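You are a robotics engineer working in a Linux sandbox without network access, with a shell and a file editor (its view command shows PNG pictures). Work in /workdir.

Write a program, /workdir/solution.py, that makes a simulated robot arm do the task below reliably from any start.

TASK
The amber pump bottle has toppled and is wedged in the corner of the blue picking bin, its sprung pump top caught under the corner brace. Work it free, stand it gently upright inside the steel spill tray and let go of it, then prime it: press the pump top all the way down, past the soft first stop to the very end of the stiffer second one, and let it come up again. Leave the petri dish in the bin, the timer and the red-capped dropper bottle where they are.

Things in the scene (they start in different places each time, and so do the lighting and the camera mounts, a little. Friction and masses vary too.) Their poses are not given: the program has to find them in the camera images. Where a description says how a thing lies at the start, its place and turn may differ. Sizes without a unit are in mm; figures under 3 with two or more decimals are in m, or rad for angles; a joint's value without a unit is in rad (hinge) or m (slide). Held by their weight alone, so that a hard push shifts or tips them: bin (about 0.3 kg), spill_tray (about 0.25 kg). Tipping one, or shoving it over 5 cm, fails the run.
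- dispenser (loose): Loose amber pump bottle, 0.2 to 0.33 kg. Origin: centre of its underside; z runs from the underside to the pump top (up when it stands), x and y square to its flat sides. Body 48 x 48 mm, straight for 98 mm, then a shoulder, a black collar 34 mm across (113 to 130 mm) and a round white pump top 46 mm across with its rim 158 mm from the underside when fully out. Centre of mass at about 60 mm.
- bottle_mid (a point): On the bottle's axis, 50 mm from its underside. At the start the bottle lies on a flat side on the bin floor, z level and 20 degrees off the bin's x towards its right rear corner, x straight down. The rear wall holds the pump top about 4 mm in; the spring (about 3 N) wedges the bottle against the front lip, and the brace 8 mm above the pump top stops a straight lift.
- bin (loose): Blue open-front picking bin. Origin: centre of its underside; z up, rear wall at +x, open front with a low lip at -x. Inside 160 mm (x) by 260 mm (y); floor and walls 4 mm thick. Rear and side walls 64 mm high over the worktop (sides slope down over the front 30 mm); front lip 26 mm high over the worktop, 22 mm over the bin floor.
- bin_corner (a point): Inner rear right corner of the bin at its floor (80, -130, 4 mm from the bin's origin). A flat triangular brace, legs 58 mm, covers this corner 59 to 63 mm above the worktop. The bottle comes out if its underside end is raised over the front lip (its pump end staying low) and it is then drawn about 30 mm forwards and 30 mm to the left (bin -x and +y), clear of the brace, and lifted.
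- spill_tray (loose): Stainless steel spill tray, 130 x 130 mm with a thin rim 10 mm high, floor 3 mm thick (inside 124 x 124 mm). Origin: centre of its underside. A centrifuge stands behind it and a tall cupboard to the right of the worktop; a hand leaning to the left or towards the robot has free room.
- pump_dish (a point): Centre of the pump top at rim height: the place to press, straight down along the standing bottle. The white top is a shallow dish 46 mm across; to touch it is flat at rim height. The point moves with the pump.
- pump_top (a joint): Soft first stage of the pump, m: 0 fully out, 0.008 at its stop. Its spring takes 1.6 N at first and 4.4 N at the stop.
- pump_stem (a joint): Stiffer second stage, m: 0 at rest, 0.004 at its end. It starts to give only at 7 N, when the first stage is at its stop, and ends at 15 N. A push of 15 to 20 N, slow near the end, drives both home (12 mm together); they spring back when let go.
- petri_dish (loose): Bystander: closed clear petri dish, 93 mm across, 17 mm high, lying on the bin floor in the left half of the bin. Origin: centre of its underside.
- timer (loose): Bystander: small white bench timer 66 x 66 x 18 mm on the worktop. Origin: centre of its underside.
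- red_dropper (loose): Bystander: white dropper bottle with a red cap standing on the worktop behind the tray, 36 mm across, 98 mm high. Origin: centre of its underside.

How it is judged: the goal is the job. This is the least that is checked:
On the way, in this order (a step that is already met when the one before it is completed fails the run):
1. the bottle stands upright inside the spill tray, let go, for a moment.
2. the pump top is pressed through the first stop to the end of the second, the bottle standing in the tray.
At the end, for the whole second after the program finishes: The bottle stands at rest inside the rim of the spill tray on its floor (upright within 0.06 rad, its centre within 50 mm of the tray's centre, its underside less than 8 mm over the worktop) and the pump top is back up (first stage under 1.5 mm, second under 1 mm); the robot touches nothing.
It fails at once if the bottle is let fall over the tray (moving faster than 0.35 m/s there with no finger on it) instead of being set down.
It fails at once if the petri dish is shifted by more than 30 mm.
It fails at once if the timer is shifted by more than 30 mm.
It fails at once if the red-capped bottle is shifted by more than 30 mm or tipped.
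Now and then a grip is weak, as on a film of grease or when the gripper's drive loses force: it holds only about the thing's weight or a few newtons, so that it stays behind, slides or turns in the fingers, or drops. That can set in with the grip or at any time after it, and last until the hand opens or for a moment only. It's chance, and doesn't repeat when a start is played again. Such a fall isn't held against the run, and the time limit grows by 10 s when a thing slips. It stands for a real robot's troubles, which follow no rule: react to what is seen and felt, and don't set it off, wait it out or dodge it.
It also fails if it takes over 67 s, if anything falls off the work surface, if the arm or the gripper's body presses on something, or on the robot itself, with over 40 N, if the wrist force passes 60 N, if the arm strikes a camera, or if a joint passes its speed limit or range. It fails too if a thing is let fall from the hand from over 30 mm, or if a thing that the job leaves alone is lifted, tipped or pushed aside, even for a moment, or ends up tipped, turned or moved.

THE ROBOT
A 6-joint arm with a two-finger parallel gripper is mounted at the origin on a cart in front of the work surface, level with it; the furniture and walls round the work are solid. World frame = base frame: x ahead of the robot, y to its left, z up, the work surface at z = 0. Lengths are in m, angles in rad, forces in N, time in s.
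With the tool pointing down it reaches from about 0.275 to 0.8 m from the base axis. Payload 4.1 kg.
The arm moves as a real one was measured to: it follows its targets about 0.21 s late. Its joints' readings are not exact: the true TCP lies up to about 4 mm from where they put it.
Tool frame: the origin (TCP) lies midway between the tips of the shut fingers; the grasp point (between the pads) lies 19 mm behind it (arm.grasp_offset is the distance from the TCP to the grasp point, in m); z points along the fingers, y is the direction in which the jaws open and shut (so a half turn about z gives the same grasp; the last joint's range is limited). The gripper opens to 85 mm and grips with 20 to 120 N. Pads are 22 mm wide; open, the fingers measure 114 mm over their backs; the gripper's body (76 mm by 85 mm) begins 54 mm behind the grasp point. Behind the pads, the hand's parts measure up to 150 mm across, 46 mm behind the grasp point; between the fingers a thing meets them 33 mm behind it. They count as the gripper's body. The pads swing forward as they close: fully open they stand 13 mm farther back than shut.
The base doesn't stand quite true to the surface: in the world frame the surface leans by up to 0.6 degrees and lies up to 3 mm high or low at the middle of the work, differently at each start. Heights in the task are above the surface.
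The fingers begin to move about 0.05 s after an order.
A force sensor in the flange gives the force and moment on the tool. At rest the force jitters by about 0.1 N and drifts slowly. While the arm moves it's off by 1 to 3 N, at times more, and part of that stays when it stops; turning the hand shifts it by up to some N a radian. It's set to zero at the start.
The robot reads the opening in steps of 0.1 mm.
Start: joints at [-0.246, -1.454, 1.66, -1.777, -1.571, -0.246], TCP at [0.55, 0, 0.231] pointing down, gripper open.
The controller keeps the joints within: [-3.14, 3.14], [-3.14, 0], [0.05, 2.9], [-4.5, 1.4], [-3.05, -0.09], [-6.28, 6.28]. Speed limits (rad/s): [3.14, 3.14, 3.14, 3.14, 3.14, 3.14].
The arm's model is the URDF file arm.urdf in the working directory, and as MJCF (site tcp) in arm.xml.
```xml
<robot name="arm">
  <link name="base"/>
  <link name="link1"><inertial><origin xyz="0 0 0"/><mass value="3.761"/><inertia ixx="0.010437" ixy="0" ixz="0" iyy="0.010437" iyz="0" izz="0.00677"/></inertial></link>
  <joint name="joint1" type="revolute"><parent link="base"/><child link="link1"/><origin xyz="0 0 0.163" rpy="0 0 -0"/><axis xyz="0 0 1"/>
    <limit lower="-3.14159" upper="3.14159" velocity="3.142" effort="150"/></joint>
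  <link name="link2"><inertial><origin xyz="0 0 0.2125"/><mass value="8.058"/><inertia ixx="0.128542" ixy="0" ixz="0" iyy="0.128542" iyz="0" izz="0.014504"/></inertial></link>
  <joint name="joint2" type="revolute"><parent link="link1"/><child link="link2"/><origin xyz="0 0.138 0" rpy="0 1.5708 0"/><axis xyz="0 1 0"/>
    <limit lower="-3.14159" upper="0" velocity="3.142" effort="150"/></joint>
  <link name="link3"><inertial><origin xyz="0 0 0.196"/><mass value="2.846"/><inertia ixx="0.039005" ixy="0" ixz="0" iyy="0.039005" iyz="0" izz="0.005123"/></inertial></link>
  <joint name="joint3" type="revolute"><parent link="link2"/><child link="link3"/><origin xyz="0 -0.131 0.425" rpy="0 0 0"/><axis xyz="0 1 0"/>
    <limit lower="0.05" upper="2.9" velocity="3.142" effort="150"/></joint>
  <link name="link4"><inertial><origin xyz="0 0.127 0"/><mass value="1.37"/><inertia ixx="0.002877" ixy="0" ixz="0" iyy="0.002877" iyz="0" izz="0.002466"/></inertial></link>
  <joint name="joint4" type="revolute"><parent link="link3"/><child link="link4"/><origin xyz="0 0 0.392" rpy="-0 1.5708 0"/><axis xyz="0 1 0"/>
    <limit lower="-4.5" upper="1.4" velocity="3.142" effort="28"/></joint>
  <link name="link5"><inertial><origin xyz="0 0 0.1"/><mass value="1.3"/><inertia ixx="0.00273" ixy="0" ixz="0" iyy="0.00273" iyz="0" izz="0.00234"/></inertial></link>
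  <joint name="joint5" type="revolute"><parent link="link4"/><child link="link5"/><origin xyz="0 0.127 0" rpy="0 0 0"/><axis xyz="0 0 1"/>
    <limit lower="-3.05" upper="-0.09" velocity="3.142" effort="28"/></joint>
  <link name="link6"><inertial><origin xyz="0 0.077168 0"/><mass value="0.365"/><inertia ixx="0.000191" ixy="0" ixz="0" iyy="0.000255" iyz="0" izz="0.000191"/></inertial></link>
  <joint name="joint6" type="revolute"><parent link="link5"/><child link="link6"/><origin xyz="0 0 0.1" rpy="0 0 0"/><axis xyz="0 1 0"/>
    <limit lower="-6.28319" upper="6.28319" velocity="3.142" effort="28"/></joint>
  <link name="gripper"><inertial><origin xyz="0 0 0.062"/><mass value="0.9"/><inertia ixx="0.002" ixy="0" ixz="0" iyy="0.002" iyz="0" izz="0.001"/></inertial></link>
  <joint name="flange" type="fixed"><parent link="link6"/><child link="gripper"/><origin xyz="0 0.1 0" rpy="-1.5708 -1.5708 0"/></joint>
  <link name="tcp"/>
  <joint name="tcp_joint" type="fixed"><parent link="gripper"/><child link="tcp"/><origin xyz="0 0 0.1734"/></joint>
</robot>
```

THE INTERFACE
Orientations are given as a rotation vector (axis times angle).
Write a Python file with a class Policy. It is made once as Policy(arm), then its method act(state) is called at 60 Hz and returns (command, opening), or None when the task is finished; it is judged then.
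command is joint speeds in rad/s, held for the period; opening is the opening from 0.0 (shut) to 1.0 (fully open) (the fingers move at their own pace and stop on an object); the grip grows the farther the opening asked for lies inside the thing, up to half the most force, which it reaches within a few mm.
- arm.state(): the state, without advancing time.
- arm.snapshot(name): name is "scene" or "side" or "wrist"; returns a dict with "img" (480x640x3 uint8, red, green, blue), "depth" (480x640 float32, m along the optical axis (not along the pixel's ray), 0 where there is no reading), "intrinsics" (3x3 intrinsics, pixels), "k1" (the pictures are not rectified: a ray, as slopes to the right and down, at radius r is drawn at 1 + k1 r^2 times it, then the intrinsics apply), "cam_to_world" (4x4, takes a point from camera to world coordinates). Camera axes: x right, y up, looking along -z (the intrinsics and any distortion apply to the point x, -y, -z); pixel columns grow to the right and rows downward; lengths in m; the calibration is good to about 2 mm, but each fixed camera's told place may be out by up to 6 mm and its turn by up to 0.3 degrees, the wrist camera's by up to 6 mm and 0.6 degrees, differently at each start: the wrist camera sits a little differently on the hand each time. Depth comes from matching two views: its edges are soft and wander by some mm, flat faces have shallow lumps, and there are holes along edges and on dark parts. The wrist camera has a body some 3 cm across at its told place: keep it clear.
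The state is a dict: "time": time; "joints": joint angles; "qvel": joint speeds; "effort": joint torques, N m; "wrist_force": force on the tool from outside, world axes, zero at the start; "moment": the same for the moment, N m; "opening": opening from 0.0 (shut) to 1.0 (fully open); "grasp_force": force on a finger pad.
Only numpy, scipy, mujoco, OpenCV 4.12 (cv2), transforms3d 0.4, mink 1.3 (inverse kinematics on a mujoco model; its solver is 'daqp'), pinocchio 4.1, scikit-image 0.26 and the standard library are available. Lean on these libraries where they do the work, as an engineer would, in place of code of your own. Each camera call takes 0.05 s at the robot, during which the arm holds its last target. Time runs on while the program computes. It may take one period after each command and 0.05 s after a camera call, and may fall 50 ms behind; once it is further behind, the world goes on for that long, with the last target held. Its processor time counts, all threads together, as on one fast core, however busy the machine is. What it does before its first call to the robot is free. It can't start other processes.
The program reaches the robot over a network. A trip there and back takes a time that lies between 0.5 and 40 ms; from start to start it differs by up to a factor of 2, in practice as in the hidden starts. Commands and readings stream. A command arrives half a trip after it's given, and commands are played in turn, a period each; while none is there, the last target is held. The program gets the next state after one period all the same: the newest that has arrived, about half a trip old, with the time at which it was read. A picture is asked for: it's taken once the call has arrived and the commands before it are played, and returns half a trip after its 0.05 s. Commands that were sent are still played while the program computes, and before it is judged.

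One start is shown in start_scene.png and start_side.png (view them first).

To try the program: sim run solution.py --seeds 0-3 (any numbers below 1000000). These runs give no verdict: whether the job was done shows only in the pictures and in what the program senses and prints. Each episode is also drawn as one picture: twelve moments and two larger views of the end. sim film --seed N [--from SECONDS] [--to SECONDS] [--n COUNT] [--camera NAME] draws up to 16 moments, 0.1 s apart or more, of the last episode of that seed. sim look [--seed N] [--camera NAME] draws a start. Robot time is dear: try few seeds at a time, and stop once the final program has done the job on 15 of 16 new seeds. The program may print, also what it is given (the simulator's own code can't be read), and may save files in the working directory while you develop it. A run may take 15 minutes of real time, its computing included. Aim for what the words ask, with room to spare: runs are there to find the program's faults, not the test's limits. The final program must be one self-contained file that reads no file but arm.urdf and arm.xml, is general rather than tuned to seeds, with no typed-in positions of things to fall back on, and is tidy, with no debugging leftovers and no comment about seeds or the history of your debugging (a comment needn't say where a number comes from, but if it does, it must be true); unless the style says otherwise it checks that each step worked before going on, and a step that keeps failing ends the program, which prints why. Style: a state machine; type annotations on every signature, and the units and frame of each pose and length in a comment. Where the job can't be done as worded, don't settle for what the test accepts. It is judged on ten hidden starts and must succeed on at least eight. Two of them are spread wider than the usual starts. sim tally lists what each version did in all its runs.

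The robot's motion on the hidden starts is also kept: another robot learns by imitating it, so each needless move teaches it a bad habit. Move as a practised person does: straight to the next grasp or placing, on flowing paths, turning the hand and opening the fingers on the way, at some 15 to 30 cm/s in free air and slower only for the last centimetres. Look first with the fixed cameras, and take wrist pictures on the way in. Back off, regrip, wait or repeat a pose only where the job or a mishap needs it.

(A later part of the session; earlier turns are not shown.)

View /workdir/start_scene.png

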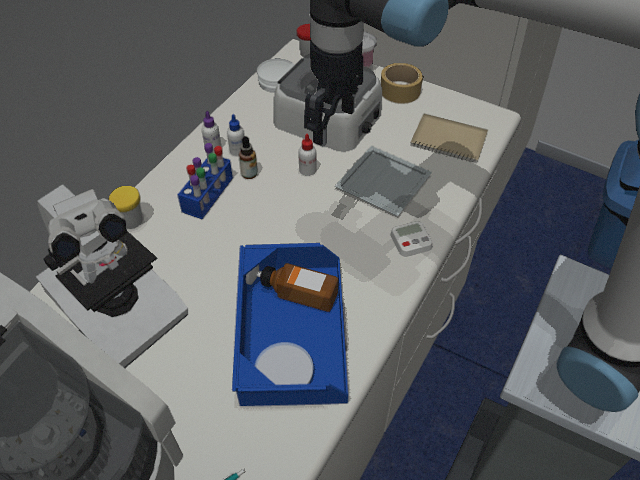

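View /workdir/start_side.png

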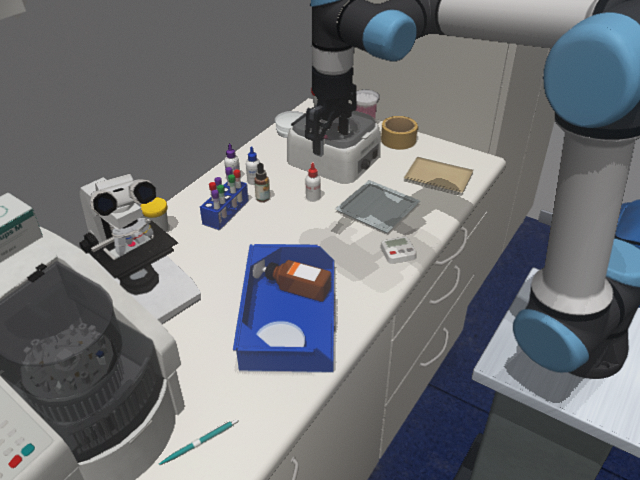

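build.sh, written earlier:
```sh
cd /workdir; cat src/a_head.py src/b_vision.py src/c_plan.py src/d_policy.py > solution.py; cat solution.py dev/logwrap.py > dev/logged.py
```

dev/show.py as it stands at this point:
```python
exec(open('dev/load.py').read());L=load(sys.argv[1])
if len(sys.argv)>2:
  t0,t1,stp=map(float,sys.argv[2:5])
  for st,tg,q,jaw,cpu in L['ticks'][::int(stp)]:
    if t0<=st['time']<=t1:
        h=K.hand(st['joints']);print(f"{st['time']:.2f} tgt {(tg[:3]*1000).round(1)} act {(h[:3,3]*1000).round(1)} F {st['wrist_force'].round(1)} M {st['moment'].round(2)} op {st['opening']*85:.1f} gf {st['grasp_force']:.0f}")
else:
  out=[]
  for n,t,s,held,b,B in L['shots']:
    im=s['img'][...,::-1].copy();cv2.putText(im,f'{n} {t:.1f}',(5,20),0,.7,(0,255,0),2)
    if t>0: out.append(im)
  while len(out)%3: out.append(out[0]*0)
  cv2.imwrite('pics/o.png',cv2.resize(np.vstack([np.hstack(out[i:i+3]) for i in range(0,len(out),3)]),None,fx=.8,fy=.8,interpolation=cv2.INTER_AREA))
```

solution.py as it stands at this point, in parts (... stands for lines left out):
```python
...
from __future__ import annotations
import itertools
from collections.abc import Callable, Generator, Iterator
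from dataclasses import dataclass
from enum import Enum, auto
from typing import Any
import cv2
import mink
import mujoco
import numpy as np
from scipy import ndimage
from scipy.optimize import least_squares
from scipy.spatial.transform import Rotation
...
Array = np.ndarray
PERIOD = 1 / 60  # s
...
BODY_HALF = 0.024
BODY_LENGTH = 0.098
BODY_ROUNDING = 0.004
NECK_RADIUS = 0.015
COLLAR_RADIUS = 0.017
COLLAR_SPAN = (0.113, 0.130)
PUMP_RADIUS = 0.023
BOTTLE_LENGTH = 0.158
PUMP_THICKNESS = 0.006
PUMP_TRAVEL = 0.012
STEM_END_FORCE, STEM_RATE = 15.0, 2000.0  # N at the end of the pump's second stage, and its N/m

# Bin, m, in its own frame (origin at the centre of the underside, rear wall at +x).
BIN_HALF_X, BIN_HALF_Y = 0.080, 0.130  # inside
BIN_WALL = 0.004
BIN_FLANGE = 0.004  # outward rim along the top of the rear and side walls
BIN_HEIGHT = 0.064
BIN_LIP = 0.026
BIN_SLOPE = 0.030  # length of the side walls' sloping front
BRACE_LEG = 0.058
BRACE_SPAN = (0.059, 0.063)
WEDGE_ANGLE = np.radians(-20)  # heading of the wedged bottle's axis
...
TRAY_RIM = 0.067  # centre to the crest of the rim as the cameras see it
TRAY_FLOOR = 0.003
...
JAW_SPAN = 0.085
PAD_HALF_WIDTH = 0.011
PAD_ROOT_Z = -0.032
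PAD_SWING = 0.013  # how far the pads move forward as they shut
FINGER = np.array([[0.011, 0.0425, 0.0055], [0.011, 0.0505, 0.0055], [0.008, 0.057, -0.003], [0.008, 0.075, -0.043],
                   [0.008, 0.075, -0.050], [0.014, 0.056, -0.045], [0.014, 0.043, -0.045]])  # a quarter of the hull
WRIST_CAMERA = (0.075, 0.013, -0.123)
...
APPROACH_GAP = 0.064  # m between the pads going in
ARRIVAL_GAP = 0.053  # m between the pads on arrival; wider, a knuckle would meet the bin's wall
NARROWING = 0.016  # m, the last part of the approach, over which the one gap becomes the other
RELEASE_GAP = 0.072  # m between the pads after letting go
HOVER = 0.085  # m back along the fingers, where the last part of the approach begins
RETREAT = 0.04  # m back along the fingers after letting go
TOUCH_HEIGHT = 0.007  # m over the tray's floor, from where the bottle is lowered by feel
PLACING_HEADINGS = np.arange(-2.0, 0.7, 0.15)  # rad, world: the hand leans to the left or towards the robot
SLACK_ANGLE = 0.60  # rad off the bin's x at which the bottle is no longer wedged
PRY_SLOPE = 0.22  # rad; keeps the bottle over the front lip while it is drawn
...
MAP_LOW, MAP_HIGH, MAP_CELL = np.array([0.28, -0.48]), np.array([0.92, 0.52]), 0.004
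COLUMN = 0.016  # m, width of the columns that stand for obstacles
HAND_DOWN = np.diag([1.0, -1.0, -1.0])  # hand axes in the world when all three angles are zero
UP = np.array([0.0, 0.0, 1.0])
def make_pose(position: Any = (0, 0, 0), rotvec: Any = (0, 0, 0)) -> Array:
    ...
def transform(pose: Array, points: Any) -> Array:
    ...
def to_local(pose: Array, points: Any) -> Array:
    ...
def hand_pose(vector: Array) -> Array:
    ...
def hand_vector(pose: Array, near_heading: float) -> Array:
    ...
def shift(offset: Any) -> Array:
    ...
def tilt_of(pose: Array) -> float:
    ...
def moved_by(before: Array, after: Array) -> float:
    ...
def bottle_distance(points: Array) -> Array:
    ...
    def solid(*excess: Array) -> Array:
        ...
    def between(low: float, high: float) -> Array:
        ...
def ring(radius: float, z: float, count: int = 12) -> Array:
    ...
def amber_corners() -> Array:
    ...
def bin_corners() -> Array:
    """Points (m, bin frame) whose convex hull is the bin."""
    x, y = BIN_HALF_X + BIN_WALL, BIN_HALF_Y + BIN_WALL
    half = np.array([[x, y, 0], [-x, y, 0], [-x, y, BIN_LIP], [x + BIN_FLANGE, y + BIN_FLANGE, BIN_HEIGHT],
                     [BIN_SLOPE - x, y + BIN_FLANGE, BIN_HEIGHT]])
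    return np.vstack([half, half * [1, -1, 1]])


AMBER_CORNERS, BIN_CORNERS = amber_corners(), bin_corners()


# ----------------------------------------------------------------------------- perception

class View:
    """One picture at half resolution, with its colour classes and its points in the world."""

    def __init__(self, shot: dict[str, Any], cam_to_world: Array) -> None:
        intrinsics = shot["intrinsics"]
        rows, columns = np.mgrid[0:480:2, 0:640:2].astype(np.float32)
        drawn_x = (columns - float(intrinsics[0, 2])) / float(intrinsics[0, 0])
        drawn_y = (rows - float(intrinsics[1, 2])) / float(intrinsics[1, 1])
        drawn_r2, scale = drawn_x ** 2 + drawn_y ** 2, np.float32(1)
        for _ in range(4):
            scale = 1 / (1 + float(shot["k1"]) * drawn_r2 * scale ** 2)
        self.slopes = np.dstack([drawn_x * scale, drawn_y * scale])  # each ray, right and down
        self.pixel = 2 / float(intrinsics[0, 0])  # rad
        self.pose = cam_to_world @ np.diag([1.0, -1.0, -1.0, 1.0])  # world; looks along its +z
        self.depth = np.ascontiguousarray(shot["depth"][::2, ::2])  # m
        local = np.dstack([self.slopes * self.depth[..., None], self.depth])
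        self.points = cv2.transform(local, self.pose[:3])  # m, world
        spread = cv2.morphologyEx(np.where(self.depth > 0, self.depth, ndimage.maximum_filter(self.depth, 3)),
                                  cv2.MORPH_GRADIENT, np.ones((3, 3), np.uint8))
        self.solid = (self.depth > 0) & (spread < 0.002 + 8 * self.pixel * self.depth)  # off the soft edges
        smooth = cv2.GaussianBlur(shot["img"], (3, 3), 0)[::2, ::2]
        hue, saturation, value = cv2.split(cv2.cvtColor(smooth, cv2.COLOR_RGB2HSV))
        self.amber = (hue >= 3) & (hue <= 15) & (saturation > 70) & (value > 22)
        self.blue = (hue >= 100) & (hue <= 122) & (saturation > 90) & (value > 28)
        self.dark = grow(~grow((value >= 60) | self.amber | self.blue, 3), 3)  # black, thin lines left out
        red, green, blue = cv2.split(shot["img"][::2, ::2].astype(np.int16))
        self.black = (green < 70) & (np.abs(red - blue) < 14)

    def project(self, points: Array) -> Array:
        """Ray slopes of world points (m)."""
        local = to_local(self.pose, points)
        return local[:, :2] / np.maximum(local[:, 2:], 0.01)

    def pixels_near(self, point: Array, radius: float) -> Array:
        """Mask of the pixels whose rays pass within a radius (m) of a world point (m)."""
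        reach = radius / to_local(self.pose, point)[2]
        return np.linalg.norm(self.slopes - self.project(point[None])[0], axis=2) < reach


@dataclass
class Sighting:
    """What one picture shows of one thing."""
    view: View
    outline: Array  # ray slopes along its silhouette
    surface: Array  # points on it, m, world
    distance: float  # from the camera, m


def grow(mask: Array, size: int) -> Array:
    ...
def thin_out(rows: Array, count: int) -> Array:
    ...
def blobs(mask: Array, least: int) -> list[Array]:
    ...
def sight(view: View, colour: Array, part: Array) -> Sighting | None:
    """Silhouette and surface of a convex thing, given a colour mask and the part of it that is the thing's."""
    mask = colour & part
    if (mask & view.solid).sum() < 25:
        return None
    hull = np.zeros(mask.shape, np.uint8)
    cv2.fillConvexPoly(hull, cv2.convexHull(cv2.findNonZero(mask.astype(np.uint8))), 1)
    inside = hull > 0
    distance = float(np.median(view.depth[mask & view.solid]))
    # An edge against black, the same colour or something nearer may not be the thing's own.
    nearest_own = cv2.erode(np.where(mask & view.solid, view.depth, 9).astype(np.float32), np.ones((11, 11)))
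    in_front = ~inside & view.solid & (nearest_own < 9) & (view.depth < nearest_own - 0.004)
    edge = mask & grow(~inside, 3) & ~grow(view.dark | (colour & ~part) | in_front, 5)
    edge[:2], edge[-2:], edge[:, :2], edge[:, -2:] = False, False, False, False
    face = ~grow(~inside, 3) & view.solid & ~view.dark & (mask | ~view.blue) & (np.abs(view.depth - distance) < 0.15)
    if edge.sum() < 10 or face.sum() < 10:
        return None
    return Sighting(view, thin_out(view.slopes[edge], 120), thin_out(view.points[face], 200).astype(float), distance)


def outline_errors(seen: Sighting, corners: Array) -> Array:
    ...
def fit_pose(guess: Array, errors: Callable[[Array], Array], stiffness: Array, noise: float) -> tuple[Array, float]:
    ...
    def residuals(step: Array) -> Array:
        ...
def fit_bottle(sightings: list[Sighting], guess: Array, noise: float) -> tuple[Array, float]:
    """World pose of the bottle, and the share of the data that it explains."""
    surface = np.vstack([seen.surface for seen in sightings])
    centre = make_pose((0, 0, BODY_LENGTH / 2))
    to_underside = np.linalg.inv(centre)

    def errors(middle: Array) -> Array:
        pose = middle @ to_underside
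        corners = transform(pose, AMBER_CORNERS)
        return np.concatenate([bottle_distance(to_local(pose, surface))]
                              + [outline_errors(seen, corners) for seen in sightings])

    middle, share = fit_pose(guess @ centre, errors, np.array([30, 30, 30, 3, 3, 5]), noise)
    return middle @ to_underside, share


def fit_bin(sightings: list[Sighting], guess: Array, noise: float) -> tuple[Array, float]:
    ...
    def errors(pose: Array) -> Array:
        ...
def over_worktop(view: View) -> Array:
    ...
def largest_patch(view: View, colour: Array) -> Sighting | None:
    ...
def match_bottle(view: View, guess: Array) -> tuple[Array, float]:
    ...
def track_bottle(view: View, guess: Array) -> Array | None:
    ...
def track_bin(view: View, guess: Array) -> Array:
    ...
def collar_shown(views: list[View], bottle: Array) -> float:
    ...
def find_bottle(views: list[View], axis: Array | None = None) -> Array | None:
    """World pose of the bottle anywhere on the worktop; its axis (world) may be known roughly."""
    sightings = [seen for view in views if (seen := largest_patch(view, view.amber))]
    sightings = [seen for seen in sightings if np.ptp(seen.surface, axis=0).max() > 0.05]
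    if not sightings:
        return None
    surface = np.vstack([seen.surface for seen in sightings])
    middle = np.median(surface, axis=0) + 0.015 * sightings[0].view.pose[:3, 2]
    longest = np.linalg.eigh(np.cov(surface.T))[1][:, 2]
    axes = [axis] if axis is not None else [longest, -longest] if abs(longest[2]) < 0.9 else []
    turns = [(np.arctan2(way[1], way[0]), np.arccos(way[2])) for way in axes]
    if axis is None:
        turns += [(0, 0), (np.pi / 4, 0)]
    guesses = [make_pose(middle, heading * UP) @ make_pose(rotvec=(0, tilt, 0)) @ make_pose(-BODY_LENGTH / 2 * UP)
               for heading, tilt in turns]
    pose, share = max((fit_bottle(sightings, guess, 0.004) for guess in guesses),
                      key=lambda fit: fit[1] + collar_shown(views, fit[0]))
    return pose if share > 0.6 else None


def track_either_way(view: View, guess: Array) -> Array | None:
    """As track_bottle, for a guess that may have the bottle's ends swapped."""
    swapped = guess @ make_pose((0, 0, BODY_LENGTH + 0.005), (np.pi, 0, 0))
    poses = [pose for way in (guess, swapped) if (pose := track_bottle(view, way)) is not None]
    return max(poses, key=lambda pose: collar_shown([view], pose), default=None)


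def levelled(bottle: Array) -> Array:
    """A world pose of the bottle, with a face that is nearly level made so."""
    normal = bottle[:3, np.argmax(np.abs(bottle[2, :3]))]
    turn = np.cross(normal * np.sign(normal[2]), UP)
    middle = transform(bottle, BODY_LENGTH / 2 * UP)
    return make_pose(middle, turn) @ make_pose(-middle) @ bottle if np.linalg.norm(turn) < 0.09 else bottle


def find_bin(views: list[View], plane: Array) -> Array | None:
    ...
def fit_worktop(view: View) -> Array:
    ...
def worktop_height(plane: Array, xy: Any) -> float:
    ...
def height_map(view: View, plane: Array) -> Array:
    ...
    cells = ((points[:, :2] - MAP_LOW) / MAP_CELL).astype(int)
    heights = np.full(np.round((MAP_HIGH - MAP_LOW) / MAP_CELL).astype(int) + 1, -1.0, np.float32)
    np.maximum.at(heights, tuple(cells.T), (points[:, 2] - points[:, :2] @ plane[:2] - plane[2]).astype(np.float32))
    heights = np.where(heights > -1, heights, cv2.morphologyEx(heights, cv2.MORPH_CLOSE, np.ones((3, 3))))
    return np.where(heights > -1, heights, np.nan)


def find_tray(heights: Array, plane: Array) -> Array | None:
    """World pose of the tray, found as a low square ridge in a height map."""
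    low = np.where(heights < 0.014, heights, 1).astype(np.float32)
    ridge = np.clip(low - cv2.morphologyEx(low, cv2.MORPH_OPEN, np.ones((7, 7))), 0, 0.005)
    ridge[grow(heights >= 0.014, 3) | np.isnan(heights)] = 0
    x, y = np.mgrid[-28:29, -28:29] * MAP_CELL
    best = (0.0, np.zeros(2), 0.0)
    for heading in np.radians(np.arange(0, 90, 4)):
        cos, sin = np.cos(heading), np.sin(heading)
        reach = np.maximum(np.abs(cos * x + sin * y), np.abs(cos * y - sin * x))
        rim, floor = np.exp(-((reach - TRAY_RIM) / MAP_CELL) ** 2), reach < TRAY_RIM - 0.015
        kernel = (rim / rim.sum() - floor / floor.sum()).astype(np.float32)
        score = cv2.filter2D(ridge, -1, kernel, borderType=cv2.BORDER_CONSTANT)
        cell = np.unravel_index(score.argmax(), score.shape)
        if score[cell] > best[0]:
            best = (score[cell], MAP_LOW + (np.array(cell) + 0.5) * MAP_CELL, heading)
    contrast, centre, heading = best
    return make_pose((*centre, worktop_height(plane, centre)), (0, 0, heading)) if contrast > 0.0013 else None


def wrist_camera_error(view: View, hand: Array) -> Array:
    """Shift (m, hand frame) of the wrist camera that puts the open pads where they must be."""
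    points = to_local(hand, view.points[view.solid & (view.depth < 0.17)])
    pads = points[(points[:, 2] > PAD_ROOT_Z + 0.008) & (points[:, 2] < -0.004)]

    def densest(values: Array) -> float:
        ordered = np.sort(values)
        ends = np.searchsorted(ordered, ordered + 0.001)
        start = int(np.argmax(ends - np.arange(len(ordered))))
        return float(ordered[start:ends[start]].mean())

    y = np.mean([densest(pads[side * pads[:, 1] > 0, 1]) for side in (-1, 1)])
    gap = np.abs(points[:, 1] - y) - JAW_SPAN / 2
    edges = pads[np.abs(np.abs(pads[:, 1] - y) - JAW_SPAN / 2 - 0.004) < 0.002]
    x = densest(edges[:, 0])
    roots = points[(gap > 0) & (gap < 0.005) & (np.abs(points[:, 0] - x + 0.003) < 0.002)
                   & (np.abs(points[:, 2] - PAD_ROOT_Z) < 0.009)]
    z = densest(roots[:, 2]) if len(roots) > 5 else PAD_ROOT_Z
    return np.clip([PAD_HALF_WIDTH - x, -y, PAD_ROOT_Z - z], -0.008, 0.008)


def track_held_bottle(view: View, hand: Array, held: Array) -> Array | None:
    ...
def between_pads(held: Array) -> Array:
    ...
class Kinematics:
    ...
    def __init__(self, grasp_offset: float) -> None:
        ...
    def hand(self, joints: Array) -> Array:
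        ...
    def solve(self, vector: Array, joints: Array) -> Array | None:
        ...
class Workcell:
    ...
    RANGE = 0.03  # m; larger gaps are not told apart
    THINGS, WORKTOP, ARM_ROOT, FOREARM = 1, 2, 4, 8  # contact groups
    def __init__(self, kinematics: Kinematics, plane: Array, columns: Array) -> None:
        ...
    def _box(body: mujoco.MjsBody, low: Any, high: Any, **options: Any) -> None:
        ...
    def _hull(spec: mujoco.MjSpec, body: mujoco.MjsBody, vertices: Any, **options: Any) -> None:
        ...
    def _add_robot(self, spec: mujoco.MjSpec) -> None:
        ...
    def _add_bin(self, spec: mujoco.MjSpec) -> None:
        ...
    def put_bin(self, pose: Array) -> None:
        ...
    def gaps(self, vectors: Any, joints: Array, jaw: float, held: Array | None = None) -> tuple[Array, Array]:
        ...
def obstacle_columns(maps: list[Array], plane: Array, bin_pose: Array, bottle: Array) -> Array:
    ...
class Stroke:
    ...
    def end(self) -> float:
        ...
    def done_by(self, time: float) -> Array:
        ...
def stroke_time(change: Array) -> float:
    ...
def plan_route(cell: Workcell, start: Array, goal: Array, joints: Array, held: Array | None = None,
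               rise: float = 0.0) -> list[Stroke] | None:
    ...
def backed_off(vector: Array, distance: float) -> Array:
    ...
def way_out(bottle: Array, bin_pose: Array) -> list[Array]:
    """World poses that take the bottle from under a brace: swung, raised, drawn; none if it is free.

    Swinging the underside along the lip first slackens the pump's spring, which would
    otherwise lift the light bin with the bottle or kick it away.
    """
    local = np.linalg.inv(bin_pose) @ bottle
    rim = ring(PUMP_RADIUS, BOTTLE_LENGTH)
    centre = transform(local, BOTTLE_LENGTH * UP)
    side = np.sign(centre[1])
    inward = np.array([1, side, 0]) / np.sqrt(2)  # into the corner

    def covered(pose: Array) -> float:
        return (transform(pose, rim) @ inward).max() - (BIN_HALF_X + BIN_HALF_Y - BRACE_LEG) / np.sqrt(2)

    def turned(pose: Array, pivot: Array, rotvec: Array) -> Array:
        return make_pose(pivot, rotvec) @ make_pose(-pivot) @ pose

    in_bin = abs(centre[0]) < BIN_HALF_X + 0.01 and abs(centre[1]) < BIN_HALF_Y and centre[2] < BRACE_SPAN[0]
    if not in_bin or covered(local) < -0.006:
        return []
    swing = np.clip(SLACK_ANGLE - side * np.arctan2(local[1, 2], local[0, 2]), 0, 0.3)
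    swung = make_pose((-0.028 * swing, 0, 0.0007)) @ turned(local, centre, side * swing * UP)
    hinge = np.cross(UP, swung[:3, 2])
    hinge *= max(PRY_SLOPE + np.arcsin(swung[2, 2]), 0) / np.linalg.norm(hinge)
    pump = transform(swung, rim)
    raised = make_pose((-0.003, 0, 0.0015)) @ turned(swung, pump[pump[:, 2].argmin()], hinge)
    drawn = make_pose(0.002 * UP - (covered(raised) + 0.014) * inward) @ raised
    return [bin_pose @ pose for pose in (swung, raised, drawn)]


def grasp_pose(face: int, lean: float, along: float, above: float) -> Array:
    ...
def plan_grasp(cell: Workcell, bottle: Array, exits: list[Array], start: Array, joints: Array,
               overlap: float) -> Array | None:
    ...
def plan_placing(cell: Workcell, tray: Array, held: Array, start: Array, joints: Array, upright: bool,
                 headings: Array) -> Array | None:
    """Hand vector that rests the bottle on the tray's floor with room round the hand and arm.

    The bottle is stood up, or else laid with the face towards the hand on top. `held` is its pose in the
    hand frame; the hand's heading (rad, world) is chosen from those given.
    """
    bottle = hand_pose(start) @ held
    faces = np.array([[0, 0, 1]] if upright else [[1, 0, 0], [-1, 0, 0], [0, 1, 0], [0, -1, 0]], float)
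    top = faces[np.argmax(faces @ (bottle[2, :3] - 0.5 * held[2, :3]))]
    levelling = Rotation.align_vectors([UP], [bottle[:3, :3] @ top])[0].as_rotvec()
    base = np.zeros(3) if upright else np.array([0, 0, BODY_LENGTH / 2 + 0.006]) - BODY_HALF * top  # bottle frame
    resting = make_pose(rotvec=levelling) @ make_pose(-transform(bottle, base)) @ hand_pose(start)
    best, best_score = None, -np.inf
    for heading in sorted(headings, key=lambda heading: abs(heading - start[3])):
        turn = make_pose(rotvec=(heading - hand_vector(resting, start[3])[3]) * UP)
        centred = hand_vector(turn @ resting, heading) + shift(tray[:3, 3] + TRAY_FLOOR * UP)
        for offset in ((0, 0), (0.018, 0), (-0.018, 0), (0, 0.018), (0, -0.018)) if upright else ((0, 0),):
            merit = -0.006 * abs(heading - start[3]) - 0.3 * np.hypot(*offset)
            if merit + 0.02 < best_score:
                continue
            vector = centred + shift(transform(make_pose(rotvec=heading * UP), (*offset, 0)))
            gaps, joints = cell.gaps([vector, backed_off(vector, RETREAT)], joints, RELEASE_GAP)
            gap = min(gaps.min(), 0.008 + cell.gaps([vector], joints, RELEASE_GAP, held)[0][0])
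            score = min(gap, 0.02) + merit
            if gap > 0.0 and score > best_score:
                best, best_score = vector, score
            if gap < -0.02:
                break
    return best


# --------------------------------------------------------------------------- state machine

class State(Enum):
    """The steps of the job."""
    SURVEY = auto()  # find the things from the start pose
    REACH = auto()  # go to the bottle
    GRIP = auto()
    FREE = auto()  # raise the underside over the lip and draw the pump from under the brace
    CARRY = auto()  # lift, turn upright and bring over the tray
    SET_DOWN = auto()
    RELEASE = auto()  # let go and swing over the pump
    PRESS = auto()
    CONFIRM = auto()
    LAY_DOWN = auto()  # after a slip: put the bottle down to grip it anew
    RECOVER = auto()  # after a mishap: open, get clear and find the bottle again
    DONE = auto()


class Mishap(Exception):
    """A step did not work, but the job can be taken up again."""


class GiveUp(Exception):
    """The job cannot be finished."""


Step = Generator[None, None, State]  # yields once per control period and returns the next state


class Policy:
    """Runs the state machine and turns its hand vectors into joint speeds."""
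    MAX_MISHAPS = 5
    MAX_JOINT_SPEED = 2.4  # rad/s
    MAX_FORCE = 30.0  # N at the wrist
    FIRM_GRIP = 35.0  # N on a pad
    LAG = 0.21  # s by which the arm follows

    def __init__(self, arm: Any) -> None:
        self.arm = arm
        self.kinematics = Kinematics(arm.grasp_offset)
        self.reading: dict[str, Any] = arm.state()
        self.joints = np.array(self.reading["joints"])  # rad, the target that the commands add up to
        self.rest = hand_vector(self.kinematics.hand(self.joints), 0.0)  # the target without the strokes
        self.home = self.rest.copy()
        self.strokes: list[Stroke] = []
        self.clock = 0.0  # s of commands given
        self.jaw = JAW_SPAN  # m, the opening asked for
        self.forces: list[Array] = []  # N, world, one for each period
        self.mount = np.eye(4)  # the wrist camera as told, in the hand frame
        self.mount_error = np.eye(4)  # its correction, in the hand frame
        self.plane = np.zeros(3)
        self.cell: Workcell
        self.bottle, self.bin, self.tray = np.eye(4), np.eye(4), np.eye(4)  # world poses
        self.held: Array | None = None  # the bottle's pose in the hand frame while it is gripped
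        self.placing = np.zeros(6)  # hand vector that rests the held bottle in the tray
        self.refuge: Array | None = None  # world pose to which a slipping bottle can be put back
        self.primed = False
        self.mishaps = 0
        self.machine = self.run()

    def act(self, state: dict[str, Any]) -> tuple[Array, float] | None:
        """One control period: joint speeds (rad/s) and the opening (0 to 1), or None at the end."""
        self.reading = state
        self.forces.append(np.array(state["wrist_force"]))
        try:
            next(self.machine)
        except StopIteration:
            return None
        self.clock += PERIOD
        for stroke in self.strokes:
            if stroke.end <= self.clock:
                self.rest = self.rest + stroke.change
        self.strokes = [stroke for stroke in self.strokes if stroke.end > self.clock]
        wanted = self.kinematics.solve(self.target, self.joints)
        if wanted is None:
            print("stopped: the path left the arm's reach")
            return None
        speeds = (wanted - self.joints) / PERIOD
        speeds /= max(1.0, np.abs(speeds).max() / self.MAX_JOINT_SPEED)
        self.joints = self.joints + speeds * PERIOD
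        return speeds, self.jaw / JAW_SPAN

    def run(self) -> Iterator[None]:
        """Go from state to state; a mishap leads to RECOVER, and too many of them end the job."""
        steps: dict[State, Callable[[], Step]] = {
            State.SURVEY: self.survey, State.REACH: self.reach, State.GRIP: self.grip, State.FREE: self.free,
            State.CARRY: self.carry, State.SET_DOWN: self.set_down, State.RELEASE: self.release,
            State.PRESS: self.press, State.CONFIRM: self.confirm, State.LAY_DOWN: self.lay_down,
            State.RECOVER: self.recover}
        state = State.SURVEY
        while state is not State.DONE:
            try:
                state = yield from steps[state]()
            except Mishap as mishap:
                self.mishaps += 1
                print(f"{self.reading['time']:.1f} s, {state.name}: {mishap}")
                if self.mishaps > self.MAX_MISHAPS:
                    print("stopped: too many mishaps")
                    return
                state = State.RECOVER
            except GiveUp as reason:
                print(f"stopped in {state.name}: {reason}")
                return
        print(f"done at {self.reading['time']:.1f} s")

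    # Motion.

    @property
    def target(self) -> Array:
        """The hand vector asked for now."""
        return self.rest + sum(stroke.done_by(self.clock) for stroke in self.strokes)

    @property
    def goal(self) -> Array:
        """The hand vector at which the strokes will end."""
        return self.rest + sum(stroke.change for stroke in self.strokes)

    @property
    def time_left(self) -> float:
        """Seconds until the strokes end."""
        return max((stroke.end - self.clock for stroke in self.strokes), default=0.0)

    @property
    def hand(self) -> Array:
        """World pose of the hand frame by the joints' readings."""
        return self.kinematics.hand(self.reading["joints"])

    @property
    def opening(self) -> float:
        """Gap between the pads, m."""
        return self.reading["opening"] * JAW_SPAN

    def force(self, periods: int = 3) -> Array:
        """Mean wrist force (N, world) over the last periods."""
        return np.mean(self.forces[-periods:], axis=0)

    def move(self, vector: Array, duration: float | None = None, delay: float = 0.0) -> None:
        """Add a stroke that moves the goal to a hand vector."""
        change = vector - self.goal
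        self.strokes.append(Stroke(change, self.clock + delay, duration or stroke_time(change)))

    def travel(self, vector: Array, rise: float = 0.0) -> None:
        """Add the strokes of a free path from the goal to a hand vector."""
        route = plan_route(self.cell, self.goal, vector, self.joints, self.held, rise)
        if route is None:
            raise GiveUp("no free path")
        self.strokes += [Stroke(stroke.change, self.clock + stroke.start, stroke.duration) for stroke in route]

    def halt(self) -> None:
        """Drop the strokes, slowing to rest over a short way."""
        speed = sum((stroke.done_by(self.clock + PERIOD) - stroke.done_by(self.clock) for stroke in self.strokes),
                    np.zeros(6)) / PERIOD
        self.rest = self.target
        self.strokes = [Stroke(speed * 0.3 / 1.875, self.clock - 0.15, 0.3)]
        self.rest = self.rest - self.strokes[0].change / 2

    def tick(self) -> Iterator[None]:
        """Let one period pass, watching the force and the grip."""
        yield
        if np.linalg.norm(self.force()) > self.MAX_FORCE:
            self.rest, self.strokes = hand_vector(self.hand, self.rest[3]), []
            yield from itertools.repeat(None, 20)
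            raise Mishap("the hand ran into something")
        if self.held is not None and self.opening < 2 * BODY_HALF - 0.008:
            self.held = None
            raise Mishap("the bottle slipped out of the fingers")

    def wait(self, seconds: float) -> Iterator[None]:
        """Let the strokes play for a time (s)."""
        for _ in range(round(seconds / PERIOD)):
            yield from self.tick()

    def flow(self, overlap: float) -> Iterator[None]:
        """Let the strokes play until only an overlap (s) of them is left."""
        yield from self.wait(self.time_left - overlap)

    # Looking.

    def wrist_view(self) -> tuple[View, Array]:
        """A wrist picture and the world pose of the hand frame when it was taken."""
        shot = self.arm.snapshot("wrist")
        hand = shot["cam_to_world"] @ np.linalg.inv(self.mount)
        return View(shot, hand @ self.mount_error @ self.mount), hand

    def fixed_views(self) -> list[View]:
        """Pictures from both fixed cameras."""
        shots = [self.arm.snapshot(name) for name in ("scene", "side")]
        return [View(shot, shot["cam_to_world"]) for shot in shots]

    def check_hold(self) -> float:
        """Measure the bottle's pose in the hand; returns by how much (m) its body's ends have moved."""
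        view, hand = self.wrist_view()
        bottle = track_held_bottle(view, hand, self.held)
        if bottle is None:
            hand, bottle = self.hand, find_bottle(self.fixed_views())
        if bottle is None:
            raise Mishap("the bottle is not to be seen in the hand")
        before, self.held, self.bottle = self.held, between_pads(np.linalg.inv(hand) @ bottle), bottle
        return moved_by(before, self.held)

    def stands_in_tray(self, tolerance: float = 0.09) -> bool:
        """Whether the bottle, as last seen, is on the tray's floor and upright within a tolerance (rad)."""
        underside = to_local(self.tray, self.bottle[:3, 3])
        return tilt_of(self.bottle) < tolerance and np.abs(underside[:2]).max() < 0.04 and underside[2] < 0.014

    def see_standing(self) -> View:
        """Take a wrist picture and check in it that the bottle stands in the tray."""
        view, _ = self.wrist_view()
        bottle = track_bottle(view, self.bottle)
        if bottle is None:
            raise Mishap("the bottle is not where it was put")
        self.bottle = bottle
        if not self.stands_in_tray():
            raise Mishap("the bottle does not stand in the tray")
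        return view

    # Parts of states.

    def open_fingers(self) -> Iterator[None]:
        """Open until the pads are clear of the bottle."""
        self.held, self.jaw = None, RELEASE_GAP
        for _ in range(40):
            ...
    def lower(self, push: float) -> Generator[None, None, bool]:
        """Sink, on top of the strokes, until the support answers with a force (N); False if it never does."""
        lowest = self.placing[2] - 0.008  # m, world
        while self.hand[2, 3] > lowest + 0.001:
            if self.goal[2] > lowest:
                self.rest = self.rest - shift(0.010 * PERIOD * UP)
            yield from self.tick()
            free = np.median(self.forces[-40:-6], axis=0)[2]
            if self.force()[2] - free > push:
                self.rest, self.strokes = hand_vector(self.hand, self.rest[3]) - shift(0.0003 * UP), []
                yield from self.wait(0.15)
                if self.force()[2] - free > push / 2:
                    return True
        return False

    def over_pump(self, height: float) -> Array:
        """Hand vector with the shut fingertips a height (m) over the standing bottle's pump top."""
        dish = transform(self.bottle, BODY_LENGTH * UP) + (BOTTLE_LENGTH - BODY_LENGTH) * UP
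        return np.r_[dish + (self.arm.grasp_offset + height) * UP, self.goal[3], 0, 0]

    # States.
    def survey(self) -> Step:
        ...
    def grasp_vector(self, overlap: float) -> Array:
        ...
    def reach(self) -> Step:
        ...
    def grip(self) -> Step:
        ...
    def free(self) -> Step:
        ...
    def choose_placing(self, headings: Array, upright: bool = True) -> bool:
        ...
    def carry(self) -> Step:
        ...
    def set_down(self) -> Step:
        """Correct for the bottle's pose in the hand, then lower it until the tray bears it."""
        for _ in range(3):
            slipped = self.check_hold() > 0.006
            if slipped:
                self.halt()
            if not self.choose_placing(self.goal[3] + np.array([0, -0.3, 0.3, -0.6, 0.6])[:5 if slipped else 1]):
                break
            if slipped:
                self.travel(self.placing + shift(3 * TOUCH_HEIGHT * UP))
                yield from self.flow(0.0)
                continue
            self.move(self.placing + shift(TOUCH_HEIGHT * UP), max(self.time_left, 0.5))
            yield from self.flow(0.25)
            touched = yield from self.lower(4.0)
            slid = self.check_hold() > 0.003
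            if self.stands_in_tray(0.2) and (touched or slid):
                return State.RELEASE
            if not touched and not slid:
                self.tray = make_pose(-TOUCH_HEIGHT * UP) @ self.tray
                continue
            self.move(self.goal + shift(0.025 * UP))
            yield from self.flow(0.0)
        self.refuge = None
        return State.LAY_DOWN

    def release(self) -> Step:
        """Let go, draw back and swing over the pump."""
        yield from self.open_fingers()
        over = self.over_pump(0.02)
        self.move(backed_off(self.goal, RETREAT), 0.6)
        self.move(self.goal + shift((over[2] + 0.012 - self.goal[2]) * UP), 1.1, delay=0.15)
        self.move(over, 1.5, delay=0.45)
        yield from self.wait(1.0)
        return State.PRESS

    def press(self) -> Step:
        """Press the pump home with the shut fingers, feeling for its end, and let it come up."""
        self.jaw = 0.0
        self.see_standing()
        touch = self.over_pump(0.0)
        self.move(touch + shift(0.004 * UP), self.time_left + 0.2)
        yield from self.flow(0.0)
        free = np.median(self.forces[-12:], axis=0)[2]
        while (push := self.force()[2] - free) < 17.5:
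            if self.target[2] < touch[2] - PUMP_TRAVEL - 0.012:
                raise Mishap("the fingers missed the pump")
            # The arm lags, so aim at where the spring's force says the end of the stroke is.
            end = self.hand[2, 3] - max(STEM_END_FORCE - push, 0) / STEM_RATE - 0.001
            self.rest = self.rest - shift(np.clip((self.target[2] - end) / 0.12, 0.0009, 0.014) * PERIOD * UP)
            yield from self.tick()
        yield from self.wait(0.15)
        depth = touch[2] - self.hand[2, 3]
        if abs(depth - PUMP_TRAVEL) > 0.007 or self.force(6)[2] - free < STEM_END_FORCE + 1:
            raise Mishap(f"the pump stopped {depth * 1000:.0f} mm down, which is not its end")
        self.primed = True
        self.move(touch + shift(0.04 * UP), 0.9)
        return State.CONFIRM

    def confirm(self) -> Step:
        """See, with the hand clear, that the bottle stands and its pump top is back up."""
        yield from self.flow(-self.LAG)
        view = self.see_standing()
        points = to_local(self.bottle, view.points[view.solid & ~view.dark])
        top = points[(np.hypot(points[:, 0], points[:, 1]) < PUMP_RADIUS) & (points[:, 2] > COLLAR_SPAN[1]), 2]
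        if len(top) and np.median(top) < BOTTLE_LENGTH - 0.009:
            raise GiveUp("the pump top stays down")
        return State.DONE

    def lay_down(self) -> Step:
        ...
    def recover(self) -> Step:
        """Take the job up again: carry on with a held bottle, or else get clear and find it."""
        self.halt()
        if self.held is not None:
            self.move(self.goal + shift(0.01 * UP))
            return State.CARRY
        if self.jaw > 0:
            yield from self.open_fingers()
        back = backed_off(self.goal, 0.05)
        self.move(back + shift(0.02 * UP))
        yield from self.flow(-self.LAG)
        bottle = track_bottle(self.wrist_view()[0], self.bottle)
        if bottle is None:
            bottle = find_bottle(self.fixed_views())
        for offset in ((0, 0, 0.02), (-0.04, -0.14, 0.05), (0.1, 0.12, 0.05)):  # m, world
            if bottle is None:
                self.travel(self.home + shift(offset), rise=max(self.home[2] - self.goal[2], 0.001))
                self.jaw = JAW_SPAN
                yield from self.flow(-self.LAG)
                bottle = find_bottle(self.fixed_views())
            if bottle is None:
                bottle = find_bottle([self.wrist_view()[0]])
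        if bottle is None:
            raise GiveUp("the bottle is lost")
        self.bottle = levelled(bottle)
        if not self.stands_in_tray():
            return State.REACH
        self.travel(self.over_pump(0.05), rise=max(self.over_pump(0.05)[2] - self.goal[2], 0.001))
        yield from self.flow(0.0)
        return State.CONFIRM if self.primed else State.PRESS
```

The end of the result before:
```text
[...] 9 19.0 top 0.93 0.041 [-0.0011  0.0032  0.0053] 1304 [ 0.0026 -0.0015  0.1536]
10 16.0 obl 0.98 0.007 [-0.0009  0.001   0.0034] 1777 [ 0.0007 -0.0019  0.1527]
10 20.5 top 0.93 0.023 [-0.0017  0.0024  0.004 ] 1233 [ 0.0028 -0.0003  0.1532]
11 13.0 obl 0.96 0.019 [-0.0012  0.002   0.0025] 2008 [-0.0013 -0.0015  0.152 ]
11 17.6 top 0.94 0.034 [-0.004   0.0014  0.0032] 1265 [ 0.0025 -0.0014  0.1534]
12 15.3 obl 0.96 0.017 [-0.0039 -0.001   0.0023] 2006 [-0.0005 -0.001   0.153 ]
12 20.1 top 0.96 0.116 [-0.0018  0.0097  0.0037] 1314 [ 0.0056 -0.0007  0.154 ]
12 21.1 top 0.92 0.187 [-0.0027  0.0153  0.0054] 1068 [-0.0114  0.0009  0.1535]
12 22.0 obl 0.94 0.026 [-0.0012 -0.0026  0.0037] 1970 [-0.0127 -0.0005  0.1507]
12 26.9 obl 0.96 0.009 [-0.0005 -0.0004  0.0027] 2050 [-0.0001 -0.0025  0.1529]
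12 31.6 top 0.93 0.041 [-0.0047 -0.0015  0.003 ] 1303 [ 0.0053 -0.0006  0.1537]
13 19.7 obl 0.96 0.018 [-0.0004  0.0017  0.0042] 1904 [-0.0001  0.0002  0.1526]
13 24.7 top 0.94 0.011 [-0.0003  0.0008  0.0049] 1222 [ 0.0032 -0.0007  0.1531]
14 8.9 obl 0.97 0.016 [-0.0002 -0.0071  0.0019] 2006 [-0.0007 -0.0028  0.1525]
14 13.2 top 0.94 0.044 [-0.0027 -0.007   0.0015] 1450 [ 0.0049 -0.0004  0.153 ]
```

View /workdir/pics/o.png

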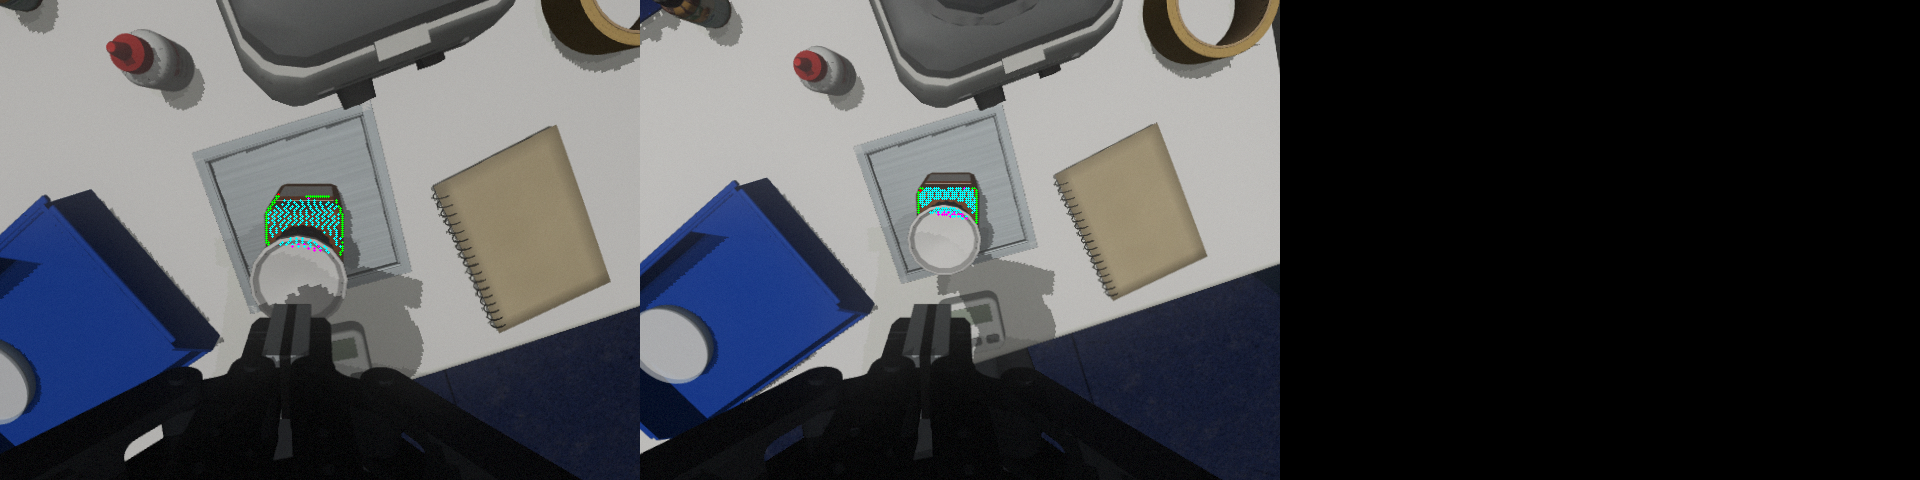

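```bash
cd /workdir; python - <<'E'
exec(open('dev/ed.py').read())
sub(A,"PUMP_THICKNESS = 0.006\n","PUMP_THICKNESS = 0.006\nDISH_DEPTH = 0.005  # how far below the rim the cameras see the top's face\n")
sub(C,"(-0.028 * swing, 0, 0.0007)","(-0.028 * swing, 0, 0.001)")
sub(B,"    distance: float  # from the camera, m\n","    distance: float  # from the camera, m\n    area: float  # of its silhouette, m^2\n")
sub(B,"    return Sighting(view, thin_out(view.slopes[edge], 120), thin_out(view.points[face], 200).astype(float), distance)",
"    return Sighting(view, thin_out(view.slopes[edge], 120), thin_out(view.points[face], 200).astype(float),\n                    distance, inside.sum() * (view.pixel * distance) ** 2)")
cut(B,"    sightings = [seen for view in views if (seen := largest_patch(view, view.amber))]","    surface = np.vstack",'''    sightings = [seen for view in views if (seen := largest_patch(view, view.amber)) and seen.area > 0.002]
    if not sightings:
        return None
    place = max(sightings, key=lambda seen: seen.area).surface.mean(0)
    sightings = [seen for seen in sightings if np.linalg.norm(seen.surface.mean(0) - place) < 0.06]
''')
sub(B,"def levelled(",'''def find_pump_top(view: View, bottle: Array) -> Array | None:
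    """Centre of the pump top at rim height (m, world), near that of a standing bottle's world pose."""
    points = view.points[view.solid & ~view.dark]
    offset = points - transform(bottle, BOTTLE_LENGTH * UP)
    top = points[(np.hypot(offset[:, 0], offset[:, 1]) < 0.045) & (np.abs(offset[:, 2] + 0.004) < 0.016)]
    if len(top) < 100:
        return None
    centre, radius = cv2.minEnclosingCircle(np.ascontiguousarray(top[:, :2], np.float32))
    return np.r_[centre, np.median(top[:, 2]) + DISH_DEPTH] if abs(radius - PUMP_RADIUS) < 0.006 else None


def levelled(''')
sub(D,"""        self.primed = False
""","""        self.pump = np.zeros(3)  # m, world: centre of the pump top once the bottle stands
        self.primed = False
        self.out_of_reach = False
""")
sub(D,'''            print("stopped: the path left the arm's reach")
            return None
''','''            wanted, self.out_of_reach = self.joints, True
            self.rest, self.strokes = hand_vector(self.kinematics.hand(wanted), self.target[3]), []
''')
sub(D,'''        yield
        if np.linalg.norm(self.force())''','''        yield
        if self.out_of_reach:
            self.out_of_reach = False
            raise Mishap("the path left the arm's reach")
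        if np.linalg.norm(self.force())''')
sub(D,"hand_vector(self.hand, self.rest[3])","hand_vector(self.hand, self.target[3])")
cut(D,"    def check_hold","    def stands_in_tray",'''    def check_hold(self) -> float:
        """Measure the bottle's pose in the hand; returns by how much (m) it has moved there."""
        view, hand = self.wrist_view()
        bottle = track_held_bottle(view, hand, self.held)
        if bottle is None:
            bottle = find_bottle(self.fixed_views())
        if bottle is None:
            print("the bottle does not show in the hand: going by feel")
            bottle = hand @ self.held
        self.bottle = bottle
        if bottle_distance(to_local(bottle, hand[None, :3, 3]))[0] > 0.02:
            self.held = None
            raise Mishap("the bottle has left the hand")
        before, self.held = self.held, between_pads(np.linalg.inv(hand) @ bottle)
        return moved_by(before, self.held)

''')
cut(D,"    def see_standing","    # Parts of states",'')
cut(D,"        lowest = self.placing[2]","    # States.",'''        lowest = self.placing[2] - 0.008  # m, world
        deadline = self.clock + self.time_left + 4.0
        while self.hand[2, 3] > lowest + 0.001 and self.clock < deadline:
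            if self.goal[2] > lowest:
                self.rest = self.rest - shift(0.010 * PERIOD * UP)
            yield from self.tick()
            unloaded = np.median(self.forces[-40:-6], axis=0)[2]
            if self.force()[2] - unloaded > push:
                self.rest, self.strokes = hand_vector(self.hand, self.target[3]) - shift(0.0003 * UP), []
                yield from self.wait(0.15)
                if self.force()[2] - unloaded > push / 2:
                    return True
        return False

    def over_pump(self, height: float) -> Array:
        """Hand vector, fingers down, with the shut fingertips a height (m) over the pump top."""
        return np.r_[self.pump + (self.arm.grasp_offset + height) * UP, self.goal[3], 0, 0]

''')
sub(D,'''        for _ in range(3):
            slipped = self.check_hold() > 0.006
            if slipped:
                self.halt()
            if not self.choose_placing(self.goal[3] + np.array([0, -0.3, 0.3, -0.6, 0.6])[:5 if slipped else 1]):
                break
''','''        for attempt in range(3):
            slipped = self.check_hold() > 0.006
            if slipped:
                self.halt()
            headings = self.placing[3] + (np.linspace(-0.6, 0.6, 5) if slipped else np.zeros(1))
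            if (slipped and attempt > 0) or not self.choose_placing(headings):
                break
''')
cut(D,"    def release(self)","        self.move(touch + shift(0.004",'''    def release(self) -> Step:
        """Let go, draw back and swing over the pump, seeing on the way that the bottle stands."""
        yield from self.open_fingers()
        self.pump = self.bottle[:3, 3] + BOTTLE_LENGTH * UP
        over = self.over_pump(0.02)
        self.move(backed_off(self.goal, RETREAT), 0.6)
        self.move(self.goal + shift((over[2] + 0.012 - self.goal[2]) * UP), 1.1, delay=0.15)
        self.move(over, 1.5, delay=0.45)
        yield from self.wait(1.0)
        view, _ = self.wrist_view()
        bottle = track_bottle(view, self.bottle)
        if bottle is None:
            raise Mishap("the bottle is not where it was put")
        self.bottle, pump = bottle, find_pump_top(view, bottle)
        if pump is None or not self.stands_in_tray():
            raise Mishap("the bottle does not stand in the tray")
        self.pump = pump
        return State.PRESS

    def press(self) -> Step:
        """Press the pump home with the shut fingers, feeling for its end, and let it come up."""
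        self.jaw = 0.0
        touch = self.over_pump(0.0)
''')
sub(D,"self.time_left + 0.2)","max(self.time_left + 0.2, 0.9))")
sub(D,"free = np.median(self.forces[-12:]","unloaded = np.median(self.forces[-12:]");sub(D,"[2] - free","[2] - unloaded")
cut(D,"        view = self.see_standing()","        return State.DONE",'''        pump = find_pump_top(self.wrist_view()[0], self.bottle)
        if pump is None or np.linalg.norm(pump[:2] - self.pump[:2]) > 0.012:
            raise Mishap("the bottle has moved under the press")
        if pump[2] < self.pump[2] - 0.004:
            raise GiveUp("the pump top stays down")
''')
cut(D,"        back = backed_off(self.goal, 0.05)",None,'''        self.move(backed_off(self.goal, RETREAT) + shift(0.025 * UP))
        yield from self.flow(-self.LAG)
        self.bottle = levelled((yield from self.search()))
        if not self.stands_in_tray():
            return State.REACH
        self.pump = self.bottle[:3, 3] + BOTTLE_LENGTH * UP
        above = self.over_pump(0.05)
        self.travel(above, rise=max(above[2] - self.goal[2], 0.001))
        yield from self.flow(-self.LAG)
        pump = find_pump_top(self.wrist_view()[0], self.bottle)
        if pump is None:
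            raise Mishap("the pump top does not show")
        self.pump = pump
        return State.CONFIRM if self.primed else State.PRESS
''')
sub(D,"    def over_pump(",'''    def search(self) -> Generator[None, None, Array]:
        """World pose of a bottle that got away; the arm moves out of the cameras' way only if it must."""
        view, _ = self.wrist_view()
        bottle = track_bottle(view, self.bottle) if tilt_of(self.bottle) > 0.5 else None
        for offset in (None, (0, 0, 0.02), (-0.04, -0.14, 0.05), (0.1, 0.12, 0.05)):  # m, world, from the start pose
            if bottle is None and offset is not None:
                self.travel(self.home + shift(offset), rise=max(self.home[2] - self.goal[2], 0.001))
                self.jaw = JAW_SPAN
                yield from self.flow(-self.LAG)
                view, _ = self.wrist_view()
            if bottle is None:
                bottle = find_bottle(self.fixed_views())
            if bottle is None:
                bottle = find_bottle([view])
        if bottle is None:
            raise GiveUp("the bottle is lost")
        return bottle

    def over_pump(''')
E
sh build.sh; cat > dev/t10.py <<'E'
exec(open('dev/load.py').read())
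for k in [1,5,6,7,8,9,10,11,12,13,14]:
  L=load(k);o=[]
  for n,t,s,held,b,_ in L['shots'][3:]:
    if n!='wrist' or held is not None or t<7 or tilt_of(b)>.5:continue
    v,h=wv(L,s);p=find_pump_top(v,b);o.append(None if p is None else (1000*to_local(L['tray'],p)).round(1))
  f=find_bottle([View(x[2],x[2]['cam_to_world']) for x in L['shots'][-2:]]) if k>1 else None
  n,t,s=L['shots'][2][:3];v,h=wv(L,s);H=height_map(v,L['plane'])
  src=open('solution.py').read();i=src.index('def find_tray');ns=dict(globals());exec(src[i:src.index('def wrist_camera_error')].replace('    return make_pose((*centre','    return contrast\n    return make_pose((*centre'),ns)
  c1=ns['find_tray'](H,L['plane']);xy=np.dstack(np.mgrid[0:H.shape[0],0:H.shape[1]])*MAP_CELL+MAP_LOW;H2=H.copy();H2[np.linalg.norm(xy-L['tray'][:2,3],axis=2)<.11]=np.nan
  print(k,*o,'fixed',None if f is None else (round(tilt_of(f),2),to_local(L['tray'],f[:3,3])),'contrast',round(float(c1),4),round(float(ns['find_tray'](H2,L['plane'])),4))
E
python dev/t10.py
```

```text
1 [  0.4   0.2 160.5] [  1.8  -1.4 160.7] fixed None contrast 0.0039 0.0005
5 [  1.2   1.1 162.8] [  2.6  -0.1 162.5] fixed (0.05, array([ 0.0001, -0.0064,  0.0107])) contrast 0.004 0.0006
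6 [ -0.9   1.1 160. ] [ -1.2  -1.  159.9] fixed (0.05, array([ 0.0106,  0.0005, -0.0014])) contrast 0.0039 0.0006
7 [  0.7   1.2 161.7] [  1.5  -0.8 161.4] fixed (0.06, array([-0.0005, -0.0069,  0.0031])) contrast 0.0039 0.0006
8 [ -1.5   1.3 162.6] [ -1.7  -1.8 162.4] fixed (0.03, array([ 0.002 , -0.004 ,  0.0085])) contrast 0.004 0.0006
9 [  0.7   0.  163.3] [  0.8  -1.3 163.3] fixed (0.05, array([-0.0012, -0.0061,  0.0094])) contrast 0.004 0.0006
10 [ -0.3   0.3 162.2] [  0.4  -0.7 161.5] fixed (0.02, array([-0.0001,  0.005 ,  0.007 ])) contrast 0.004 0.0006
11 [ -0.2   1.3 160.5] [ -0.8  -1.  160.7] fixed (0.07, array([-0.0017, -0.0064,  0.0099])) contrast 0.0036 0.0006
12 [ -3.3   0.5 161.4] [ -4.3  -1.5 161.3] [ -5.1  -1.4 161.3] [ -3.9  -0.5 161.1] None [ -0.8  -1.7 161.3] fixed (0.03, array([ 0.0026, -0.0019, -0.0029])) contrast 0.0039 0.0006
13 [ -0.4   0.5 162.3] [ -0.   -1.8 162.2] fixed (0.06, array([ 0.0017, -0.0035,  0.0048])) contrast 0.0037 0.0005
14 [  0.9  -5.4 159.7] [  1.8  -7.1 159.4] fixed (0.04, array([ 0.0048, -0.0114,  0.0068])) contrast 0.0025 0.0006
```

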